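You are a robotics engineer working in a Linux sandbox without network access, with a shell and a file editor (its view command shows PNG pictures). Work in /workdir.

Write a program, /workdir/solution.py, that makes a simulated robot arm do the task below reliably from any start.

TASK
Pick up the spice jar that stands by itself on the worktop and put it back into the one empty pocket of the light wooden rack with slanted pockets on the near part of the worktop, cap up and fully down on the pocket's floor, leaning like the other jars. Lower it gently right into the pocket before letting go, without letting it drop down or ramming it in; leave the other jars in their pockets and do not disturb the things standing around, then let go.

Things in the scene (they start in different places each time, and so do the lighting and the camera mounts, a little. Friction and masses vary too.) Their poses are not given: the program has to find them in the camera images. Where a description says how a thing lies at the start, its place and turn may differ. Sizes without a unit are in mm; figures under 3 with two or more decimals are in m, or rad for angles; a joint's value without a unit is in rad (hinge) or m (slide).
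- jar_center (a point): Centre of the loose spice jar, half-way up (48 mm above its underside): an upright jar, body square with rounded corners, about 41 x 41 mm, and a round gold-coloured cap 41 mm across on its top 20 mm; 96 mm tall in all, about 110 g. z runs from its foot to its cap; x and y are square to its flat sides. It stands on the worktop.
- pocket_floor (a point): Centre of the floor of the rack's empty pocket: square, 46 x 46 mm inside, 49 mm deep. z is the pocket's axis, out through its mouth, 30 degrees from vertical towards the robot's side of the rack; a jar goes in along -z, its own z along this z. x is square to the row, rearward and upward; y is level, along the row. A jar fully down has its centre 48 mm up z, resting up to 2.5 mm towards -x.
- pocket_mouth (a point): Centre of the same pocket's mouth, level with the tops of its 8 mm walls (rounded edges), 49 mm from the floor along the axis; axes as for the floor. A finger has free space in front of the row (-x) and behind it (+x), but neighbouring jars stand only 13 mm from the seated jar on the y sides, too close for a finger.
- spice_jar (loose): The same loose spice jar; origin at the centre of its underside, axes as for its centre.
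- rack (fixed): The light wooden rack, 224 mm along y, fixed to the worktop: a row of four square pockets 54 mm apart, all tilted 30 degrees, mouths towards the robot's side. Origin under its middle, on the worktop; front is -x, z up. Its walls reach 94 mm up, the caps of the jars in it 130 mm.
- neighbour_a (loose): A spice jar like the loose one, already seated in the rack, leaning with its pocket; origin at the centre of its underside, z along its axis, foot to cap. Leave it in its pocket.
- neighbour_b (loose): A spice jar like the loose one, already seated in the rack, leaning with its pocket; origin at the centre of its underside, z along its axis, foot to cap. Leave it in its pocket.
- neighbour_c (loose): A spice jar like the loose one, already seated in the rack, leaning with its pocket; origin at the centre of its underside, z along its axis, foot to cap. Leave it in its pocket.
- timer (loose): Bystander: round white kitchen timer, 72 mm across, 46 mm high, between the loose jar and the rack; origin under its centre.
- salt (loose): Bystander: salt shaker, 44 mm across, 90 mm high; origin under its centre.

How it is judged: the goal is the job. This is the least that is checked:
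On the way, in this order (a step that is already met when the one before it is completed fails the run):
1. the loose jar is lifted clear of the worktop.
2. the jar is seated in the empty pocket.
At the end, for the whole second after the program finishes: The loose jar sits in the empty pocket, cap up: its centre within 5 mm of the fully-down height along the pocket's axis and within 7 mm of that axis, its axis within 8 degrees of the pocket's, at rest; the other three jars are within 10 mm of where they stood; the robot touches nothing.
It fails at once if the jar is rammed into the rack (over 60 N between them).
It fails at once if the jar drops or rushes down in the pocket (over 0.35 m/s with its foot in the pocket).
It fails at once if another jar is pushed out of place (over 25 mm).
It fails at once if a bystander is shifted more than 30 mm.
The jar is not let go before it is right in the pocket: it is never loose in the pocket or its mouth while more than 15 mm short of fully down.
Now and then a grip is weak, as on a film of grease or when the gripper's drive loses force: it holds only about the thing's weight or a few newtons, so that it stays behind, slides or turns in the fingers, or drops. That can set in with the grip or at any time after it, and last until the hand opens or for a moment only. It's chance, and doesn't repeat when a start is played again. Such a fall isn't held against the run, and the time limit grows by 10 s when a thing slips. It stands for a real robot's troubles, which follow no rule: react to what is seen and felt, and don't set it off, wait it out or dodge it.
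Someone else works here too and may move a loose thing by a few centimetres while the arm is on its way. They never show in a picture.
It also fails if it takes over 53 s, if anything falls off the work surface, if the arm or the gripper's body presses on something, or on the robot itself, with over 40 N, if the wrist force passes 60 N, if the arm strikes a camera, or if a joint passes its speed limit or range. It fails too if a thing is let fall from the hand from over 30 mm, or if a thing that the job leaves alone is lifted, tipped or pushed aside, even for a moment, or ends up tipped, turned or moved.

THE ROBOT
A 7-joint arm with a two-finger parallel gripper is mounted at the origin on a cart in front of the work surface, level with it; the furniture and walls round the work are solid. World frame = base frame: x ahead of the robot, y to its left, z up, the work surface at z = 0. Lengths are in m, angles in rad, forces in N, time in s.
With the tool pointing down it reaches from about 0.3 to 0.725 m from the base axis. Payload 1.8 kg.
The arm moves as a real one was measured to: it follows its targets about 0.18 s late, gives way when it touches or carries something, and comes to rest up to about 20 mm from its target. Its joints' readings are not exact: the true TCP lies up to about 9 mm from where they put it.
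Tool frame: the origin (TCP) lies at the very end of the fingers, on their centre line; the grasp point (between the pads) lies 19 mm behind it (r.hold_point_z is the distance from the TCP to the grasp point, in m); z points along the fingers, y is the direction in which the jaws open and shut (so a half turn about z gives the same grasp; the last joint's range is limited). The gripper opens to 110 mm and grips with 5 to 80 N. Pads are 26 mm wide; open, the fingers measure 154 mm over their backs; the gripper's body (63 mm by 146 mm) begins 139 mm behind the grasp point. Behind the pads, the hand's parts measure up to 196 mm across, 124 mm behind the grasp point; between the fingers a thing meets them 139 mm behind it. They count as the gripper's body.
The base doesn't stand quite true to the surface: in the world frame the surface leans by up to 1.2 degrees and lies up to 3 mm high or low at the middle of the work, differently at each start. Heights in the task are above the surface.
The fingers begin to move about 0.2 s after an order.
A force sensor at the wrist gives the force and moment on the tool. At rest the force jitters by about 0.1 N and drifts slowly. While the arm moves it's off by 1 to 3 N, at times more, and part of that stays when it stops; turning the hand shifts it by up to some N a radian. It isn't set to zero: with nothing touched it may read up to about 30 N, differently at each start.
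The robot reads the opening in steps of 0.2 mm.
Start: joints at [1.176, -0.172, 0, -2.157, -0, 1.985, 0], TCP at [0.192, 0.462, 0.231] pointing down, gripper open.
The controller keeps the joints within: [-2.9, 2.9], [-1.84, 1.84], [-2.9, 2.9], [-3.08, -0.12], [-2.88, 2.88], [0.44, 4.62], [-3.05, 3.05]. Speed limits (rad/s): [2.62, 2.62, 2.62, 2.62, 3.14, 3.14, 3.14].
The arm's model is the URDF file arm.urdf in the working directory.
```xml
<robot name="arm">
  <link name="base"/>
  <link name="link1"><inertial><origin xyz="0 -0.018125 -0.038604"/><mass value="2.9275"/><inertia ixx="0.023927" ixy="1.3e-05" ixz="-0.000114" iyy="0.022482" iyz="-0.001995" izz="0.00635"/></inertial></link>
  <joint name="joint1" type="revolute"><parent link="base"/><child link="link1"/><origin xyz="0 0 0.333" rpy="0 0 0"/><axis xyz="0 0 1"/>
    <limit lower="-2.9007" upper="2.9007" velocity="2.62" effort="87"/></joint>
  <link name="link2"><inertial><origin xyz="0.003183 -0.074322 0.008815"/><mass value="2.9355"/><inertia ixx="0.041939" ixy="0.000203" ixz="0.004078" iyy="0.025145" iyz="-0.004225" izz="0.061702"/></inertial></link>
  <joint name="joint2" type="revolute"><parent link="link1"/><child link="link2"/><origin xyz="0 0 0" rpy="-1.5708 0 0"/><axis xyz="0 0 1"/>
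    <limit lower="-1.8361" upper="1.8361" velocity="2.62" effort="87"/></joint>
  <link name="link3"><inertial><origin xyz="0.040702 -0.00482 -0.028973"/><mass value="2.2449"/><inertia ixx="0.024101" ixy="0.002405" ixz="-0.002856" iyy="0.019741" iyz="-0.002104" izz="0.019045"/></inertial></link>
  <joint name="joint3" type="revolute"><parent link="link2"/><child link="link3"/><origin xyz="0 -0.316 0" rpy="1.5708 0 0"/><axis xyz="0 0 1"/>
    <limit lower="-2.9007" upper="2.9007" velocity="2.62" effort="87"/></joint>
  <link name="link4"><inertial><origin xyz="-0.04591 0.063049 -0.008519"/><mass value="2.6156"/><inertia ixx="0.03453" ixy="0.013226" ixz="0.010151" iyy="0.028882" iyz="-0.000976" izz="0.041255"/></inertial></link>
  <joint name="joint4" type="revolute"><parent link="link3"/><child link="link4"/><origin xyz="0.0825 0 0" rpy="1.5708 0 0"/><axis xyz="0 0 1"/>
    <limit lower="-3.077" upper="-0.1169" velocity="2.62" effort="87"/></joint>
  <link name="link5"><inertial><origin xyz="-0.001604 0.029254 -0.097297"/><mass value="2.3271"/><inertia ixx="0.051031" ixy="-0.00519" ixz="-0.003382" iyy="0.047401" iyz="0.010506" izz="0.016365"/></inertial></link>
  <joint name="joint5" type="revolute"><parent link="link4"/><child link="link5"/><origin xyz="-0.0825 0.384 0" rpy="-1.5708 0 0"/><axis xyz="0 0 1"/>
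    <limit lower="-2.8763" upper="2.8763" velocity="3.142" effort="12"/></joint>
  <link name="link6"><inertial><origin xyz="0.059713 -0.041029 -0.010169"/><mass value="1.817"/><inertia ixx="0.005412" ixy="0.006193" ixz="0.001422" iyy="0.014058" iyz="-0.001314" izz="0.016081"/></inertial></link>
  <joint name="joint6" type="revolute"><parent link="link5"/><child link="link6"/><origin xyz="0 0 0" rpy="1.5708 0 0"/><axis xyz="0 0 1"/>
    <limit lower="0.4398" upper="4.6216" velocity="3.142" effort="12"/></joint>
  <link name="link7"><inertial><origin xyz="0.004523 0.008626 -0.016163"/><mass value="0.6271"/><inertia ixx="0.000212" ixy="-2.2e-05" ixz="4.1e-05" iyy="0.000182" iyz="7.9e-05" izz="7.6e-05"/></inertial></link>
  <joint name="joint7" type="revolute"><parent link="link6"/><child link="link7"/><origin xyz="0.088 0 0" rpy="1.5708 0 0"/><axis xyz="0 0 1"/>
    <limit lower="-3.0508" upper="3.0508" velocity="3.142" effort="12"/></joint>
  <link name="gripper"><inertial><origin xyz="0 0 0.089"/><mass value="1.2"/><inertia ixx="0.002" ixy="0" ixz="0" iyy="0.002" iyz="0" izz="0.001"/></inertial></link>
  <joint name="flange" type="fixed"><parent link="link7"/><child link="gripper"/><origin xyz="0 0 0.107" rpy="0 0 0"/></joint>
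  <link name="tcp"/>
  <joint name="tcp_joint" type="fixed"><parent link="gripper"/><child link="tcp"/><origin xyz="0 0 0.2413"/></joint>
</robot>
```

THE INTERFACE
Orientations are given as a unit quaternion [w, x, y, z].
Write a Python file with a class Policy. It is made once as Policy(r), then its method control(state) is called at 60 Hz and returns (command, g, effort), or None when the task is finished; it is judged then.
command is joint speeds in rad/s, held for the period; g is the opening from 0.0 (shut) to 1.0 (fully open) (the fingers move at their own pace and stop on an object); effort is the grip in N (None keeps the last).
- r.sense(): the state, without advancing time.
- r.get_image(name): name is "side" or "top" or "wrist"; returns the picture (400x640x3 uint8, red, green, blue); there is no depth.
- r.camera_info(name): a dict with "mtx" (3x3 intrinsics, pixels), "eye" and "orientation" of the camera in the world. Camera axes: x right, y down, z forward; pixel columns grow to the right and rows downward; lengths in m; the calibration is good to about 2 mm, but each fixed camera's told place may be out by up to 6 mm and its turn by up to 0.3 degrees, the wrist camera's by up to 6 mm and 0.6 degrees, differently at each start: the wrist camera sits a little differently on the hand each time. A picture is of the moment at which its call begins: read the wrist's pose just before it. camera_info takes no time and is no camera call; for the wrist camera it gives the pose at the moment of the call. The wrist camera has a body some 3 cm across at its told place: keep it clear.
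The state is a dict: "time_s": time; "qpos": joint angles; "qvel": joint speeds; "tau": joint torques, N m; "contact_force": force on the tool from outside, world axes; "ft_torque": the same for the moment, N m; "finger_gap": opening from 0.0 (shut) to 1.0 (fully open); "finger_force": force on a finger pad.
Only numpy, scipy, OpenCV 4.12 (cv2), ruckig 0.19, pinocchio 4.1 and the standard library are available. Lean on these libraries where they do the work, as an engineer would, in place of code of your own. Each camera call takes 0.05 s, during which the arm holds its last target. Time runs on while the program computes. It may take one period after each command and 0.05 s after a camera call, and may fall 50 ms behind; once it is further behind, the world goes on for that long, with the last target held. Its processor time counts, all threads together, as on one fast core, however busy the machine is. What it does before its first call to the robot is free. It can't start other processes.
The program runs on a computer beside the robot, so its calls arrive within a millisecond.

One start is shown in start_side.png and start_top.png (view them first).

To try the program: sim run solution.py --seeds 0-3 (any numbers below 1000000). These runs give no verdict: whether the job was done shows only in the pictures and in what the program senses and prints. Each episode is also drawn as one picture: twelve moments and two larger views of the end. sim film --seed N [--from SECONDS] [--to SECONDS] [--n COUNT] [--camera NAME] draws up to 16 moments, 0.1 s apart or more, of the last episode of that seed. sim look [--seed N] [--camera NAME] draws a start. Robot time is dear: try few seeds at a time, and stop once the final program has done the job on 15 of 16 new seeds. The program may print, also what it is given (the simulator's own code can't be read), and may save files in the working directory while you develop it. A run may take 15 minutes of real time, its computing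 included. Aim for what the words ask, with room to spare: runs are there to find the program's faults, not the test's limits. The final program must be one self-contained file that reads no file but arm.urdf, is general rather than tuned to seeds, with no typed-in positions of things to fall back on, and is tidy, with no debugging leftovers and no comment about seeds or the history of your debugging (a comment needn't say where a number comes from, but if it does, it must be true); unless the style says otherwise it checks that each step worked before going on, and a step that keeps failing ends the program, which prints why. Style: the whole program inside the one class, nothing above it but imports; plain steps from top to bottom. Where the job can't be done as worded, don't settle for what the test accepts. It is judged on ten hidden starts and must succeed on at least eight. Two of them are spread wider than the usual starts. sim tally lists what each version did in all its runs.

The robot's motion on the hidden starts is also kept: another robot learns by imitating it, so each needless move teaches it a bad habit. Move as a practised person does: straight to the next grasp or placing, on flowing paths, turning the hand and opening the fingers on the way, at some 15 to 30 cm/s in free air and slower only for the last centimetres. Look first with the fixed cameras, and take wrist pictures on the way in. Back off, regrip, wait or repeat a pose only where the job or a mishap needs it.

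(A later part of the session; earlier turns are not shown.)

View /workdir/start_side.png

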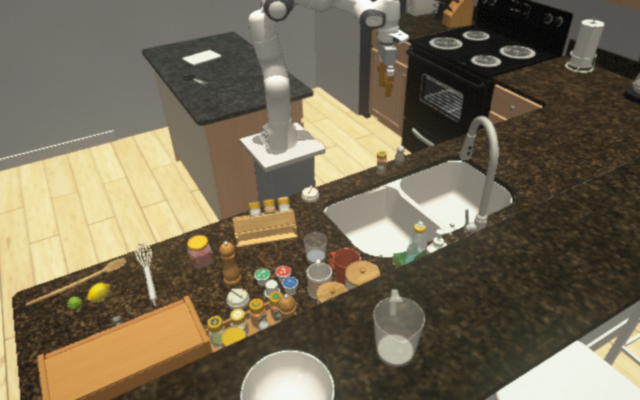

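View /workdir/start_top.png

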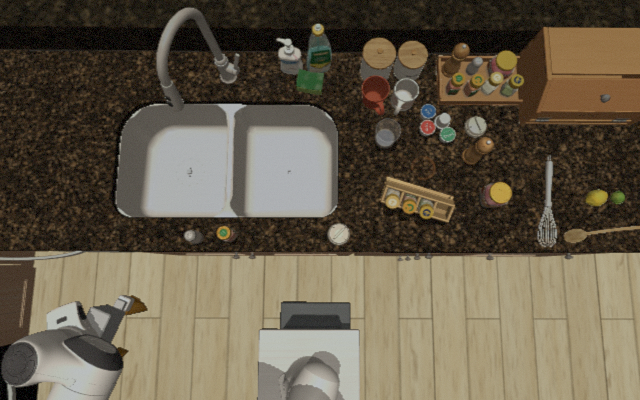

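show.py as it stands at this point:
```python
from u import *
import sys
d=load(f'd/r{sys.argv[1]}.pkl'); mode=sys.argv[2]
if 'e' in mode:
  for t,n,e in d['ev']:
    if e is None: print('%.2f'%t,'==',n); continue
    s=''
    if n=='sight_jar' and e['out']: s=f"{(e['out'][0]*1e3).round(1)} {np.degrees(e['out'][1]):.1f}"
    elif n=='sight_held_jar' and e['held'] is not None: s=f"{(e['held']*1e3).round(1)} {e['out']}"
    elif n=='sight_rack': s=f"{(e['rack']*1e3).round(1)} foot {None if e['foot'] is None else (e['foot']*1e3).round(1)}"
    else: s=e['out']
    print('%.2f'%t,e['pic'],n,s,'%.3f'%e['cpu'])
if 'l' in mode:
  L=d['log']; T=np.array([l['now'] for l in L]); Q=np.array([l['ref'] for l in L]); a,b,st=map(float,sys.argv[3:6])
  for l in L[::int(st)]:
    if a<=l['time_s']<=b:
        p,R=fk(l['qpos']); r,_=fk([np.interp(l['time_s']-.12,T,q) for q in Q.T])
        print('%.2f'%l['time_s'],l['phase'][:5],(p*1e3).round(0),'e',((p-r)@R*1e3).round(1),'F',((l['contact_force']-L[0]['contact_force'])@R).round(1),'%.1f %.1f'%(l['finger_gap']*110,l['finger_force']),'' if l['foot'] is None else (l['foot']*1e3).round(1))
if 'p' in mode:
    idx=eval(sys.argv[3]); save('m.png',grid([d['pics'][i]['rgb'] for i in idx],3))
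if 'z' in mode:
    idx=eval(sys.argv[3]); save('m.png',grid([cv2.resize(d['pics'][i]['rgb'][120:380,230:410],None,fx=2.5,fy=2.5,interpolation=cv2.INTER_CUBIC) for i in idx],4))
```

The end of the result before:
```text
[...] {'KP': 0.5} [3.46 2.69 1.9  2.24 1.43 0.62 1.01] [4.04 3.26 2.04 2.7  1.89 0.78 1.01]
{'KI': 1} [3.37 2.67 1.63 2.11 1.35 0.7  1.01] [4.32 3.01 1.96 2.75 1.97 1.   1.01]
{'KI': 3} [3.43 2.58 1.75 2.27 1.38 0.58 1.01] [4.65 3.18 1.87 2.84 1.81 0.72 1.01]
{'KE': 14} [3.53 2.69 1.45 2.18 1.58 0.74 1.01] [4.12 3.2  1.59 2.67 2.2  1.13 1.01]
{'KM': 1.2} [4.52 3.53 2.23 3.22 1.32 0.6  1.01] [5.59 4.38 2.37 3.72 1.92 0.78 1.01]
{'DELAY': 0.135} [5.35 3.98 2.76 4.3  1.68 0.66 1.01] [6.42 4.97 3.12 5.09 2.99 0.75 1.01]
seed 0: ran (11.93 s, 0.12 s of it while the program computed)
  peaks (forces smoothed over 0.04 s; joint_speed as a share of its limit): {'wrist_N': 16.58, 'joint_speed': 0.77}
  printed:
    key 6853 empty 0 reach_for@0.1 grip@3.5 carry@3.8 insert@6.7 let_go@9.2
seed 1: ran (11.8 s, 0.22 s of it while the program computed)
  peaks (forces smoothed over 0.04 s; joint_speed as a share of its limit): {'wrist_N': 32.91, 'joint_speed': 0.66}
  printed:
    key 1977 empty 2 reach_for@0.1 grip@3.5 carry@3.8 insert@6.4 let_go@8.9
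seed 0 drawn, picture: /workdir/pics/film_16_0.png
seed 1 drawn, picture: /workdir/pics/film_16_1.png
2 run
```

```bash
cd /workdir; python3 show.py 6853 el 0 12 6; python3 show.py 1977 el 3 12 6; python3 show.py 6853 z "[4,7,9,11,15,18,20,-3,-2,-1]"
```

View /workdir/pics/film_16_1.png

View /workdir/m.png

```text
0.10 1 find_jar [0.4479 0.1147 0.096 ] 0.004
0.10 == reach_for
1.42 2 sight_jar None 0.006
1.70 3 sight_jar None 0.011
1.98 4 sight_jar [450.1 108.2  98. ] 129.0 0.010
2.27 5 sight_jar [449.8 108.6  99.1] 129.0 0.021
2.55 6 sight_jar [450.  108.5  99.5] 129.0 0.007
2.83 7 sight_jar [450.4 109.   99.9] 129.0 0.010
3.45 == grip
3.77 == carry
4.15 8 sight_held_jar [  1.7  -0.2 -38.2   0. ] None 0.000
4.52 9 sight_held_jar [  1.5  -0.2 -37.4   0. ] None 0.004
4.88 10 sight_held_jar [  1.4  -0.1 -37.3   0. ] None 0.004
5.25 11 sight_held_jar [  1.5  -0.2 -37.8   0. ] None 0.002
5.62 12 sight_held_jar [  1.5  -0.2 -37.7   0. ] None 0.002
5.62 12 sight_rack [ 603.7 -250.1   83.5 -445.4   -6.4    3.7] foot [-58.3  84.2  99.6] 0.012
5.98 13 sight_held_jar [  1.5  -0.2 -37.7   0. ] None 0.006
5.98 13 sight_rack [ 602.8 -249.5   83.4 -444.5   -5.1    2.6] foot [-7.6 11.6 81.3] 0.008
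6.35 14 sight_held_jar [  1.6  -0.2 -37.8   0. ] None 0.005
6.35 14 sight_rack [ 603.  -248.9   83.  -444.1   -4.6    2.2] foot [-3.5  1.4 47.4] 0.008
6.70 15 sight_held_jar [  1.5  -0.3 -37.7   0. ] None 0.002
6.70 15 sight_rack [ 603.3 -248.5   82.8 -443.5   -4.1    1.8] foot [-3.9  3.2 16.3] 0.008
6.70 == insert
7.32 16 sight_held_jar [  1.5  -0.2 -37.7   0. ] None 0.004
7.32 16 sight_rack [ 603.3 -248.5   82.6 -443.4   -3.8    1.4] foot [-1.7  2.1 11.8] 0.008
9.15 17 sight_held_jar [  1.4  -0.2 -37.9   0. ] None 0.002
9.15 17 sight_rack [ 603.3 -247.9   82.9 -442.8   -3.9    1.3] foot [ -0.6   0.8 -52.2] 0.008
9.15 == let_go
0.00 reach [192. 461. 230.] e [ 0.  0. -0.] F [0. 0. 0.] 110.0 0.0 
0.32 reach [192. 461. 230.] e [ 0.7 -1.1 -0.2] F [ 0.1 -0.7 -0.5] 110.0 0.0 
0.42 reach [196. 457. 228.] e [0.4 0.  1.1] F [ 0.7 -3.4 -0.5] 110.0 0.0 
0.52 reach [208. 442. 223.] e [-1.1  5.   3.6] F [ 1.3 -1.6  1. ] 84.4 0.0 
0.62 reach [225. 422. 219.] e [-2.4  8.6  4.7] F [ 0.5 -1.8  1.2] 71.8 0.0 
0.72 reach [240. 401. 216.] e [-2.6  8.6  4. ] F [-1.4 -1.1  0.4] 70.1 0.0 
0.82 reach [255. 380. 213.] e [-2.1  6.9  2.5] F [-0.7 -2.5 -0.9] 70.0 0.0 
0.92 reach [269. 360. 211.] e [-1.5  5.1  1.1] F [-0.9 -0.8  1.8] 70.0 0.0 
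1.02 reach [284. 340. 207.] e [-1.   3.8  0.4] F [0.9 0.8 0.1] 70.0 0.0 
1.12 reach [299. 319. 204.] e [-0.7  3.2  0.2] F [ 0.7 -1.8 -0. ] 70.0 0.0 
1.22 reach [315. 297. 199.] e [-0.6  3.   0.4] F [1.  0.8 1.4] 70.0 0.0 
1.32 reach [331. 276. 195.] e [-0.4  2.8  0.6] F [-0.3 -2.5  1. ] 70.0 0.0 
1.47 reach [354. 245. 189.] e [0.2 2.2 0.5] F [-0.7  0.5  0.8] 70.0 0.0 
1.57 reach [368. 226. 186.] e [ 2.5 -0.5 -0.5] F [ 0.8 -2.2 -0.6] 70.0 0.0 
1.72 reach [392. 193. 180.] e [ 2.4  0.5 -0.2] F [ 2.4 -0.4  0.3] 70.0 0.0 
1.82 reach [408. 172. 176.] e [ 2.1  0.6 -0. ] F [ 0.6 -1.4  1.2] 70.0 0.0 
1.92 reach [423. 152. 172.] e [ 3.6 -0.1 -0.1] F [-0.2  1.  -0.4] 70.0 0.0 
2.07 reach [439. 129. 168.] e [ 4.1 -1.1 -0.3] F [-1.9  0.4  0.8] 70.0 0.0 
2.17 reach [444. 121. 167.] e [ 4.3 -2.6 -0.5] F [-0.5 -0.7  0.7] 70.0 0.0 
2.32 reach [445. 116. 166.] e [ 1.8 -2.6 -0.1] F [ 1.  -1.1 -1. ] 70.0 0.0 
2.42 reach [446. 114. 166.] e [ 0.7 -1.8  0.1] F [ 0.1 -0.8  0.2] 70.0 0.0 
2.57 reach [447. 113. 165.] e [ 1.  -1.   2.3] F [ 0.  -1.4 -1.7] 70.0 0.0 
2.67 reach [447. 113. 159.] e [ 2.1 -0.7  3. ] F [ 0.4 -1.5 -0.7] 70.0 0.0 
2.77 reach [449. 113. 148.] e [2.6 0.5 2.4] F [1.8 0.8 1. ] 70.0 0.0 
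2.92 reach [449. 111. 127.] e [1.6 0.2 1.7] F [-0.4 -0.9  0.7] 70.0 0.0 
3.02 reach [449. 110. 113.] e [1.5 0.4 0.7] F [-0.6 -3.7 -1.8] 70.0 0.0 
3.12 reach [450. 111.  98.] e [1.6 0.5 1.3] F [ 0.5 -1.2  0.4] 70.0 0.0 
3.22 reach [450. 111.  82.] e [1.7 0.5 1.5] F [ 0.1 -3.  -0.1] 70.0 0.0 
3.32 reach [450. 111.  71.] e [ 1.8  0.6 -0.6] F [-0.8 -2.1  1.5] 70.0 0.0 
3.42 reach [450. 111.  66.] e [ 1.6  0.8 -3. ] F [ 1.2 -2.6  0.3] 70.0 0.0 
3.52 grip [451. 110.  64.] e [ 0.5  0.8 -3. ] F [ 1.1 -1.5  0.3] 70.0 0.0 
3.62 grip [451. 109.  63.] e [-0.1  0.7 -1.9] F [ 1.  -2.1  0.6] 70.0 0.0 
3.72 grip [451. 109.  62.] e [-0.2  0.5 -1. ] F [ 0.9 -1.9  0.4] 55.8 0.0 
3.82 carry [451. 109.  62.] e [-0.2  0.6 -0.9] F [ 1.  -2.1 -1.8] 38.8 39.9 [-288.   333.    80.7]
3.92 carry [451. 109.  62.] e [-0.2  0.8 -1.2] F [ 0.8 -1.9  2.3] 38.8 39.9 [-287.9  333.2   80.9]
4.02 carry [450. 110.  65.] e [ 0.6  0.6 -2.2] F [ 1.6 -1.6  2.4] 38.8 39.9 [-287.2  333.5   83.8]
4.17 carry [449. 110.  82.] e [ 2.  -0.3 -4.1] F [-0.5 -3.1  2.4] 38.8 39.9 [-281.8  333.8  100. ]
4.27 carry [450. 112. 100.] e [ 2.5  1.  -2. ] F [ 0.4 -1.3  1.4] 38.8 39.9 [-272.7  335.3  115.3]
4.37 carry [450. 106. 120.] e [ 0.6 -0.8  1.1] F [ 3.5 -1.3  2.3] 38.8 39.9 [-260.6  330.7  131.3]
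4.47 carry [452.  93. 140.] e [-2.8 -2.6  2.9] F [3.8 0.5 2.1] 38.8 39.9 [-235.1  312.8  148. ]
4.62 carry [456.  62. 160.] e [-4.  -2.2  2.6] F [ 0.4 -1.   0.2] 38.8 39.9 [-217.4  296.6  151.7]
4.72 carry [460.  38. 167.] e [-2.7 -0.8  1.2] F [ 0.3 -2.4  0.3] 38.8 39.9 [-200.8  277.8  150.3]
4.82 carry [464.  10. 171.] e [-4.   0.2  0.1] F [-0.3 -1.4  1.6] 38.8 39.9 [-182.9  256.5  145.1]
4.97 carry [468. -30. 175.] e [-4.2 -1.1  0.6] F [-1.1 -1.2  0.3] 38.8 39.9 [-160.1  223.2  136.6]
5.07 carry [471. -54. 177.] e [-1.  -1.1  1.3] F [-0.7 -1.7  3.5] 38.8 39.9 [-146.2  204.   131.6]
5.17 carry [475. -80. 180.] e [-0.9 -0.4  1.7] F [-2.3 -3.4  3.1] 38.8 39.9 [-129.2  182.4  125.5]
5.32 carry [ 480. -121.  184.] e [-1.8 -0.6  1.6] F [-2.  -0.9  3.2] 38.8 39.9 [-104.1  147.8  117.6]
5.42 carry [ 483. -145.  187.] e [ 0.7 -1.   1.6] F [ 1.8 -2.8  2.7] 38.8 39.9 [-89.  127.  112.8]
5.52 carry [ 488. -172.  191.] e [-0.   0.6  1.6] F [-1.9 -1.1 -1.9] 38.8 39.9 [-70.3 103.6 107. ]
5.67 carry [ 493. -214.  195.] e [-1.7  0.4  2.2] F [-0.4  1.3  0.5] 38.8 39.9 [-50.5  71.8  96.8]
5.77 carry [ 495. -238.  197.] e [ 0.9 -1.8  2. ] F [-0.5  0.5  1.7] 38.8 39.9 [-37.1  50.2  92.4]
5.87 carry [ 499. -261.  201.] e [ 2.3 -1.1  1.4] F [-2.1  0.6  1. ] 38.8 39.9 [-20.8  29.5  89. ]
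6.02 carry [ 505. -286.  199.] e [ 4.4 -2.9  3.4] F [-0.7  0.   0.3] 38.8 39.9 [-5.8  8.4 78.4]
6.12 carry [ 508. -292.  192.] e [ 3.3 -4.2  2.3] F [ 0.  -1.   0.7] 38.8 39.9 [-4.3  3.1 69.7]
6.22 carry [ 512. -295.  184.] e [ 2.2 -3.6  1.9] F [-1.7  0.1  0.9] 38.8 39.9 [-4.   2.1 60.4]
6.37 carry [ 519. -299.  171.] e [ 2.  -3.2  2.2] F [-0.7 -0.9  1.2] 38.8 39.9 [-3.5  1.5 45.7]
6.47 carry [ 523. -301.  163.] e [ 2.1 -3.5  1.5] F [-0.8 -1.2  0.5] 38.8 39.9 [-3.8  1.5 36.4]
6.57 carry [ 528. -302.  154.] e [ 2.9 -3.4  1.2] F [-1.3 -1.3  1.4] 38.8 39.9 [-3.8  2.9 26.4]
6.72 inser [ 533. -304.  145.] e [ 3.2 -3.4 -0.7] F [0.  0.  1.9] 38.8 39.9 [-3.9  3.2 15.6]
6.82 inser [ 534. -305.  143.] e [ 2.9 -2.7 -1.2] F [-0.4 -0.9  1.4] 38.8 39.9 [-3.   2.9 13.6]
6.92 inser [ 535. -305.  143.] e [ 2.5 -2.  -0.7] F [ 0.  -1.   0.6] 38.8 39.9 [-2.2  2.8 12.7]
7.02 inser [ 536. -305.  143.] e [ 2.6 -1.5 -0.2] F [ 0.  -0.8  1.1] 38.8 39.9 [-1.7  2.8 12.2]
7.12 inser [ 536. -306.  143.] e [ 2.3 -1.5  0.2] F [ 0.1 -1.   0.9] 38.8 39.9 [-1.7  2.5 11.8]
7.22 inser [ 536. -306.  142.] e [ 2.2 -1.6  0.3] F [ 0.1 -0.9  1. ] 38.8 39.9 [-1.8  2.3 11.7]
7.37 inser [ 536. -306.  142.] e [ 2.1 -1.6  0.3] F [ 0.2 -0.9  1.1] 38.8 39.9 [-1.7  2.1 11.8]
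7.47 inser [ 536. -306.  142.] e [ 1.8 -1.5  0.6] F [ 0.5 -1.1  0.6] 38.8 39.9 [-1.6  1.8 11.5]
7.57 inser [ 537. -308.  140.] e [ 0.6 -1.   1.2] F [ 0.7 -0.8  1.3] 38.8 39.9 [-1.1  0.5  9.1]
7.67 inser [ 538. -310.  137.] e [-0.4 -0.8  0.8] F [-0.  -1.3  1.4] 38.8 39.9 [-0.9 -0.5  5.6]
7.77 inser [ 540. -310.  134.] e [-0.4 -1.4  0.9] F [ 0.3 -0.8  0.8] 38.8 39.9 [-1.6 -0.4  1.6]
7.87 inser [ 541. -309.  129.] e [ 0.9 -2.6  1.2] F [-0.6 -0.5  1. ] 38.8 39.9 [-2.8  1.  -2.7]
7.97 inser [ 545. -309.  127.] e [ 2.7 -1.3  0.8] F [-1.8 -1.1 -1.5] 38.8 40.0 [-1.4  3.2 -6.3]
8.07 inser [ 547. -312.  124.] e [0.7 0.3 0.6] F [ 0.3 -0.9  0.6] 38.8 40.0 [  0.3   1.  -10.1]
8.17 inser [ 549. -312.  120.] e [ 1.6 -0.2  1.6] F [-0.8 -0.9  0.4] 38.8 40.0 [ -0.3   2.1 -15.1]
8.27 inser [ 550. -313.  114.] e [ 1.6 -2.   2.9] F [-0.4 -0.4  1.9] 38.8 40.0 [ -2.3   2.2 -20.4]
8.37 inser [ 552. -314.  110.] e [ 1.6 -2.   3.5] F [-1.6 -0.   1.1] 38.8 40.0 [ -2.3   2.3 -25. ]
8.47 inser [ 554. -315.  107.] e [ 1.7 -2.   3.7] F [-0.7 -0.3  1. ] 38.8 40.0 [ -2.3   2.4 -29.2]
8.57 inser [ 556. -315.  104.] e [ 1.8 -2.   3.4] F [-0.1  0.2  1.7] 38.8 40.0 [ -2.3   2.4 -32.9]
8.67 inser [ 558. -316.  100.] e [ 2.  -2.   3.1] F [-0.9 -0.1  1.4] 38.8 40.0 [ -2.3   2.4 -36.6]
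8.77 inser [ 559. -317.   97.] e [ 2.  -2.1  3.4] F [0.2 0.8 1.6] 38.8 40.0 [ -2.4   2.5 -40.9]
8.87 inser [ 562. -318.   92.] e [ 2.  -2.1  4.3] F [-0.5 -0.5  1.2] 38.8 40.0 [ -2.4   2.6 -45.7]
8.97 inser [ 564. -319.   88.] e [ 2.  -2.1  5. ] F [-1.4  0.7  0.4] 38.8 40.0 [ -2.4   2.7 -50.5]
9.07 inser [ 565. -320.   87.] e [ 1.4 -1.1  2.6] F [  0.2  -3.4 -15.9] 38.6 40.0 [ -1.1   1.8 -52.1]
9.22 let_g [ 565. -320.   88.] e [ 1.1 -0.3 -2.8] F [ -0.6  -1.6 -11.4] 38.6 40.0 [ -0.6   0.8 -52.2]
9.32 let_g [ 565. -320.   88.] e [ 0.5  0.6 -3.3] F [-0.6 -0.3 -4.4] 38.6 40.0 [ -0.6   0.9 -52.1]
9.42 let_g [ 565. -319.   87.] e [ 0.7  0.1 -1. ] F [-0.5  0.6 -0.7] 50.6 0.0 [ -1.7   2.  -52.6]
9.52 let_g [ 565. -316.   83.] e [ 2.8 -2.3  3.3] F [ 0.4 -0.2  0.2] 57.2 0.0 [ -4.9   5.2 -55.3]
9.62 let_g [ 565. -316.   81.] e [ 2.8 -3.7  4.6] F [ 0.3  0.6 -2.4] 58.0 1.2 [ -6.5   5.5 -56.5]
9.72 let_g [ 565. -316.   83.] e [ 3.4 -2.5  3.4] F [-0.5 -0.5  1.1] 58.0 0.0 [ -5.1   6.1 -55.2]
9.82 let_g [ 564. -315.   88.] e [ 3.5 -1.3  0.7] F [ 0.2 -0.1  2.3] 58.0 0.0 [ -3.9   6.1 -50. ]
9.92 let_g [ 559. -315.  100.] e [ 1.   0.9 -2.4] F [ 2.3 -1.4  1.9] 58.0 0.0 [ -1.4   3.3 -37.3]
10.02 let_g [ 548. -325.  117.] e [-12.5   4.4  -2.8] F [ 1.5 -2.3  0.2] 58.0 0.0 [  2.2 -11.3 -20. ]
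10.12 let_g [ 533. -328.  119.] e [-21.4  -5.3   9.4] F [-2.5  4.5 -0.3] 58.0 0.0 [ -8.9 -21.2 -12. ]
10.22 let_g [ 524. -314.  111.] e [-11.9 -19.6  27. ] F [-6.7  8.2  3.5] 58.1 6.3 [-25.9 -10.8 -11.6]
10.32 let_g [ 523. -309.  119.] e [ -8.9 -17.9  28.8] F [-2.   1.3  0.1] 58.0 0.1 [-24.   -7.1  -3.2]
10.42 let_g [ 522. -300.  131.] e [ -1.2 -16.9  19.5] F [ 1.2 -1.4  0.8] 58.0 0.0 [-22.2   1.3   9. ]
10.52 let_g [ 527. -297.  151.] e [ 3.5 -4.9  2.7] F [ 0.3  0.5 -1.1] 58.0 0.0 [-7.7  6.  25.4]
0.10 1 find_jar [0.4625 0.0982 0.096 ] 0.004
0.10 == reach_for
1.49 2 sight_jar None 0.010
1.77 3 sight_jar None 0.004
2.06 4 sight_jar [474.   87.1  96.3] 54.0 0.016
2.34 5 sight_jar [473.5  86.9  95.8] 54.0 0.013
2.62 6 sight_jar [473.   86.8  95.3] 54.0 0.010
2.91 7 sight_jar [472.1  87.6  95.7] 54.0 0.014
3.48 == grip
3.79 == carry
4.17 8 sight_held_jar [ -0.   -0.4 -38.6  -0. ] None 0.003
4.54 9 sight_held_jar [ -0.2  -0.4 -37.8  -0. ] None 0.004
4.89 10 sight_held_jar [ -0.5  -0.5 -37.    0. ] None 0.002
5.26 11 sight_held_jar [  0.   -0.4 -38.7   0. ] None 0.003
5.26 11 sight_rack [ 601.5 -247.    79.4  -77.7   17.1   -6.9] foot [-46.5  89.6  90.9] 0.008
5.62 12 sight_held_jar [ -0.1  -0.5 -38.3   0. ] None 0.002
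5.62 12 sight_rack [ 600.6 -246.6   82.   -75.6   11.4  -11.4] foot [-11.2  13.9  83.2] 0.004
5.99 13 sight_held_jar [ -0.1  -0.6 -37.9   0. ] None 0.003
5.99 13 sight_rack [ 600.2 -246.3   81.7  -74.7    6.9  -13.6] foot [-5.4  1.1 50.2] 0.004
6.36 14 sight_held_jar [  0.4  -0.5 -39.6   0. ] None 0.004
6.36 14 sight_rack [ 600.3 -245.5   81.3  -73.5    4.1  -14.1] foot [-2.9  2.9 19.2] 0.004
6.39 == insert
7.08 15 sight_held_jar [  0.1  -0.5 -38.5   0. ] None 0.004
7.08 15 sight_rack [ 600.2 -245.3   81.2  -72.9    3.1  -14.2] foot [-1.2  1.1 10.8] 0.008
8.94 16 sight_held_jar [ -0.4  -0.5 -38.1   0. ] None 0.003
8.94 16 sight_rack [ 599.9 -244.3   81.   -72.5    3.1  -14.4] foot [  2.4  -1.3 -52.2] 0.008
8.94 == let_go
3.06 reach [472.  90. 106.] e [ 1.6 -2.2  0.3] F [-1.1  0.   0.5] 70.0 0.0 
3.16 reach [472.  90.  92.] e [ 1.5 -1.4  0.6] F [-0.1  1.  -0.3] 70.0 0.0 
3.26 reach [472.  89.  76.] e [ 1.  -0.8  0.8] F [0.9 0.1 1.6] 70.0 0.0 
3.36 reach [472.  89.  66.] e [ 0.6 -0.7 -1.2] F [-1.  -1.1  1.4] 70.0 0.0 
3.46 reach [472.  88.  61.] e [ 0.6 -0.5 -3. ] F [-0.3 -0.3  0.1] 70.0 0.0 
3.56 grip [472.  88.  59.] e [ 0.4  0.1 -2.5] F [ 0.  -0.2  0.5] 70.0 0.0 
3.66 grip [473.  88.  58.] e [ 0.5  0.1 -1.3] F [ 0.1 -0.1  0.5] 70.0 0.0 
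3.76 grip [472.  88.  57.] e [ 0.4 -0.1 -0.7] F [ 0.2 -0.1  0.6] 50.3 0.0 
3.86 carry [472.  88.  57.] e [ 0.5 -0.  -0.7] F [ 0.4 -0.5 -0.3] 38.6 40.0 [-159.2  285.3    1.2]
3.96 carry [472.  88.  58.] e [ 0.6  0.  -0.9] F [ 0.1 -0.5  2.8] 38.6 40.0 [-158.9  285.5    1.4]
4.06 carry [472.  88.  61.] e [ 0.4 -0.4 -2.1] F [ 0.5 -0.1  3. ] 38.6 40.0 [-157.5  285.5    4.9]
4.21 carry [471.  88.  81.] e [-0.2 -0.9 -4. ] F [-0.5  0.7  2.1] 38.6 40.0 [-149.   285.5   22.1]
4.31 carry [472.  88. 100.] e [ 0.6 -0.3 -1.6] F [1.3 1.2 2.7] 38.6 40.0 [-138.7  285.7   37.5]
4.41 carry [472.  83. 120.] e [-1.2  0.6  1.1] F [ 1.2 -1.6 -0.6] 38.6 40.0 [-127.8  279.8   54.9]
4.56 carry [476.  60. 148.] e [-3.6  2.2  3.4] F [ 1.   0.3 -1.3] 38.6 40.0 [-108.2  256.2   75. ]
4.66 carry [479.  39. 160.] e [-2.6  0.   3.1] F [0.9 0.6 0.8] 38.6 40.0 [-97.2 235.   82.2]
4.76 carry [484.  13. 167.] e [-2.3  1.3  1.5] F [-0.1  0.7  0.8] 38.6 40.0 [-84.5 208.2  84.1]
4.91 carry [492. -30. 175.] e [-5.2  3.7  0.7] F [-0.4 -0.4  1.3] 38.6 40.0 [-67.9 164.7  83.6]
5.01 carry [494. -54. 179.] e [-4.6  0.4  0.9] F [-0.2 -1.6 -0.3] 38.6 40.0 [-60.9 140.3  84.1]
5.11 carry [499. -79. 183.] e [-2.6  0.1  1.3] F [ 1.4 -0.7  0.8] 38.6 40.0 [-50.3 116.3  83.4]
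5.21 carry [ 504. -106.  187.] e [-2.9  0.8  1.7] F [ 1.4 -0.7  1.4] 38.6 40.0 [-46.5  89.6  90.9]
5.36 carry [ 509. -145.  193.] e [-3.1 -1.1  1.2] F [-2.1 -1.3  0.8] 38.6 40.0 [-38.   65.   91.7]
5.46 carry [ 515. -167.  198.] e [ 0.5 -0.1  0.8] F [-0.  -1.3  0.4] 38.6 40.0 [-26.7  44.4  92.1]
5.56 carry [ 522. -187.  201.] e [2.2 0.6 1.7] F [-0.8  1.8 -0.2] 38.6 40.0 [-15.6  25.   90.2]
5.71 carry [ 531. -208.  194.] e [ 1.3 -4.6  4.4] F [-1.5 -1.9  2.1] 38.6 40.0 [-9.2  4.9 75.6]
5.81 carry [ 536. -213.  187.] e [ 1.1 -7.1  2.8] F [-0.7 -1.   0.7] 38.6 40.0 [-8.2  0.6 67. ]
5.91 carry [ 541. -213.  180.] e [ 0.6 -6.6  3.2] F [ 1.2 -2.1  0.3] 38.6 40.0 [-7.1  0.3 58.4]
6.06 carry [ 549. -212.  168.] e [ 2.3 -4.9  3.3] F [-0.2  0.4  0.6] 38.6 40.0 [-4.7  2.1 44. ]
6.16 carry [ 554. -212.  161.] e [ 3.3 -3.9  1.9] F [ 1.1 -0.2  0.8] 38.6 40.0 [-3.7  3.  35.4]
6.26 carry [ 560. -212.  153.] e [ 3.5 -2.7  2. ] F [ 1.5 -0.  -0. ] 38.6 40.0 [-3.   3.7 25.5]
6.41 inser [ 565. -213.  143.] e [ 2.5 -2.9 -0. ] F [ 1.  -0.4  0.8] 38.6 40.0 [-2.9  2.5 16.7]
6.51 inser [ 566. -214.  141.] e [ 1.7 -2.7 -0.1] F [-0.1 -0.2  0.7] 38.6 40.0 [-2.6  1.6 14.3]
6.61 inser [ 567. -214.  140.] e [ 1.6 -2.2  0.4] F [ 0.6 -1.   1.2] 38.6 40.0 [-2.3  1.6 12.4]
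6.71 inser [ 568. -214.  140.] e [ 1.8 -1.8  0.2] F [ 0.5 -0.7  0. ] 38.6 40.0 [-2.   2.  11.8]
6.81 inser [ 568. -214.  140.] e [ 1.8 -1.6  0.2] F [ 0.7 -0.7  0.8] 38.6 40.0 [-1.8  1.9 11.8]
6.91 inser [ 568. -214.  140.] e [ 1.8 -1.2  0.1] F [ 0.6 -0.8  0.6] 38.6 40.0 [-1.4  1.9 11.9]
7.01 inser [ 568. -214.  140.] e [ 1.6 -1.1  0.1] F [ 0.6 -0.5  0.5] 38.6 40.0 [-1.2  1.7 11.9]
7.16 inser [ 568. -214.  140.] e [ 1.3 -1.3  0.1] F [ 0.8 -0.6  0.6] 38.6 40.0 [-1.3  0.9 10.8]
7.26 inser [ 569. -215.  139.] e [ 1.1 -1.1  0.9] F [ 0.2 -0.9  0.2] 38.6 40.0 [-1.1  0.7  9.8]
7.36 inser [ 570. -215.  137.] e [ 0.4 -0.6  1.2] F [ 0.2 -1.3 -0.4] 38.6 40.0 [-0.6 -0.   6.8]
7.46 inser [ 573. -216.  134.] e [-0.2 -0.1  0.6] F [ 0.3 -0.3 -0.1] 38.6 40.0 [-0.  -0.6  3.4]
7.56 inser [ 574. -216.  131.] e [-0.2  0.   0.3] F [ 0.1 -1.1  0.4] 38.6 40.0 [ 0.1 -0.7 -0.3]
7.66 inser [ 576. -216.  127.] e [ 0.2 -0.1  0.3] F [-0.4 -0.8  0. ] 38.6 40.0 [-0.  -0.3 -4.3]
7.76 inser [ 578. -216.  124.] e [ 0.7 -0.4  0.4] F [-0.6  0.2 -0.4] 38.6 40.0 [-0.3  0.5 -8.4]
7.86 inser [ 580. -215.  120.] e [ 1.1 -0.5  0.6] F [ 0.7 -1.3  0.5] 38.6 40.0 [ -0.5   0.9 -12.5]
7.96 inser [ 582. -215.  116.] e [ 1.3 -0.6  0.7] F [0.9 0.1 0.3] 38.6 40.0 [ -0.5   1.2 -16.7]
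8.06 inser [ 584. -216.  113.] e [ 1.4 -0.5  0.8] F [ 1.5 -1.3  0.1] 38.6 40.0 [ -0.5   1.5 -20.8]
8.16 inser [ 586. -216.  109.] e [ 1.5 -0.6  0.9] F [ 0.4 -0.1  0.9] 38.6 40.0 [ -0.6   1.5 -24.9]
8.26 inser [ 588. -216.  106.] e [ 1.4 -0.7  1. ] F [ 0.4 -1.1  0.4] 38.6 40.0 [ -0.7   1.4 -29. ]
8.36 inser [ 590. -216.  102.] e [ 1.2 -0.9  1. ] F [ 0.3 -1.2  0.3] 38.6 40.0 [ -1.    1.3 -32.9]
8.46 inser [ 592. -217.   98.] e [ 0.9 -1.1  0.8] F [ 0.6 -0.8  1. ] 38.6 40.0 [ -1.2   0.9 -36.8]
8.56 inser [ 594. -217.   95.] e [ 1.  -1.1  0.8] F [ 0.8 -1.1  0.4] 38.6 40.0 [ -1.2   1.  -40.7]
8.66 inser [ 596. -216.   91.] e [ 1.9 -0.7  1.2] F [ 0.7 -1.4  0.5] 38.6 40.0 [ -0.8   2.1 -45.2]
8.76 inser [ 599. -216.   87.] e [ 2.6 -0.7  2. ] F [ 0.6 -0.2  1.1] 38.6 40.0 [ -0.8   3.  -50. ]
8.86 inser [ 601. -218.   87.] e [ 0.7  1.4 -0.3] F [  1.8  -2.8 -20.1] 38.6 40.0 [  1.7   0.9 -51.7]
9.01 let_g [ 601. -218.   87.] e [-0.1  1.8 -5.5] F [  3.6  -5.9 -25.6] 38.6 40.0 [  2.3  -1.5 -52.2]
9.11 let_g [ 601. -218.   87.] e [-0.7  2.5 -6.2] F [  2.7  -4.7 -19.1] 38.6 40.0 [  2.3  -1.6 -52.1]
9.21 let_g [ 601. -217.   87.] e [-0.4  2.2 -3.8] F [ 0.3  0.7 -1.3] 50.6 0.0 [  1.9  -0.5 -52.2]
9.31 let_g [ 601. -214.   85.] e [2.5 1.  0.3] F [ 0.8 -0.  -0.1] 57.2 0.0 [  0.9   3.6 -53.4]
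9.41 let_g [ 601. -212.   84.] e [4.1 0.7 2.6] F [ 0.9 -0.6  0.2] 57.8 0.0 [  0.5   6.4 -54.4]
9.51 let_g [ 601. -213.   85.] e [2.7 1.1 1.6] F [ 0.1 -0.3  0.2] 58.0 0.0 [  1.    5.  -53.5]
9.61 let_g [ 600. -214.   90.] e [ 1.5  2.4 -1.3] F [ 0.6 -0.5  0.4] 58.0 0.0 [  2.4   3.5 -48.7]
9.71 let_g [ 595. -214.  100.] e [ 0.9  3.6 -3.8] F [ 0.6  0.8 -0.2] 58.0 0.0 [  3.6   2.8 -38. ]
9.81 let_g [ 588. -213.  114.] e [ 1.9  4.2 -3.4] F [-0.7  2.1 -1. ] 58.0 0.0 [  4.2   3.9 -22.4]
9.91 let_g [ 579. -209.  128.] e [ 4.3  3.  -0.9] F [ 0.5 -0.2 -0.4] 58.0 0.0 [ 2.8  6.6 -5.3]
10.01 let_g [ 570. -207.  141.] e [5.8 1.4 1.7] F [ 1.1  0.3 -1.3] 58.0 0.0 [ 1.1  8.3 10.4]
10.11 let_g [ 564. -208.  150.] e [3.9 1.1 2.5] F [ 0.8  0.5 -1.7] 58.0 0.0 [ 0.9  6.  21.3]
10.21 let_g [ 562. -212.  155.] e [0.3 1.7 1. ] F [ 0.1  0.6 -1.4] 58.0 0.0 [ 1.4  1.8 26.7]
10.31 let_g [ 561. -213.  157.] e [-1.7  2.  -0.5] F [-0.1  0.5 -0.4] 58.0 0.0 [ 1.8 -0.3 28.6]
Traceback (most recent call last):
  File "/workdir/show.py", line 22, in <module>
    idx=eval(sys.argv[3]); save('m.png',grid([cv2.resize(d['pics'][i]['rgb'][120:380,230:410],None,fx=2.5,fy=2.5,interpolation=cv2.INTER_CUBIC) for i in idx],4))
                                                         ~~~~~~~~~^^^
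IndexError: list index out of range
```

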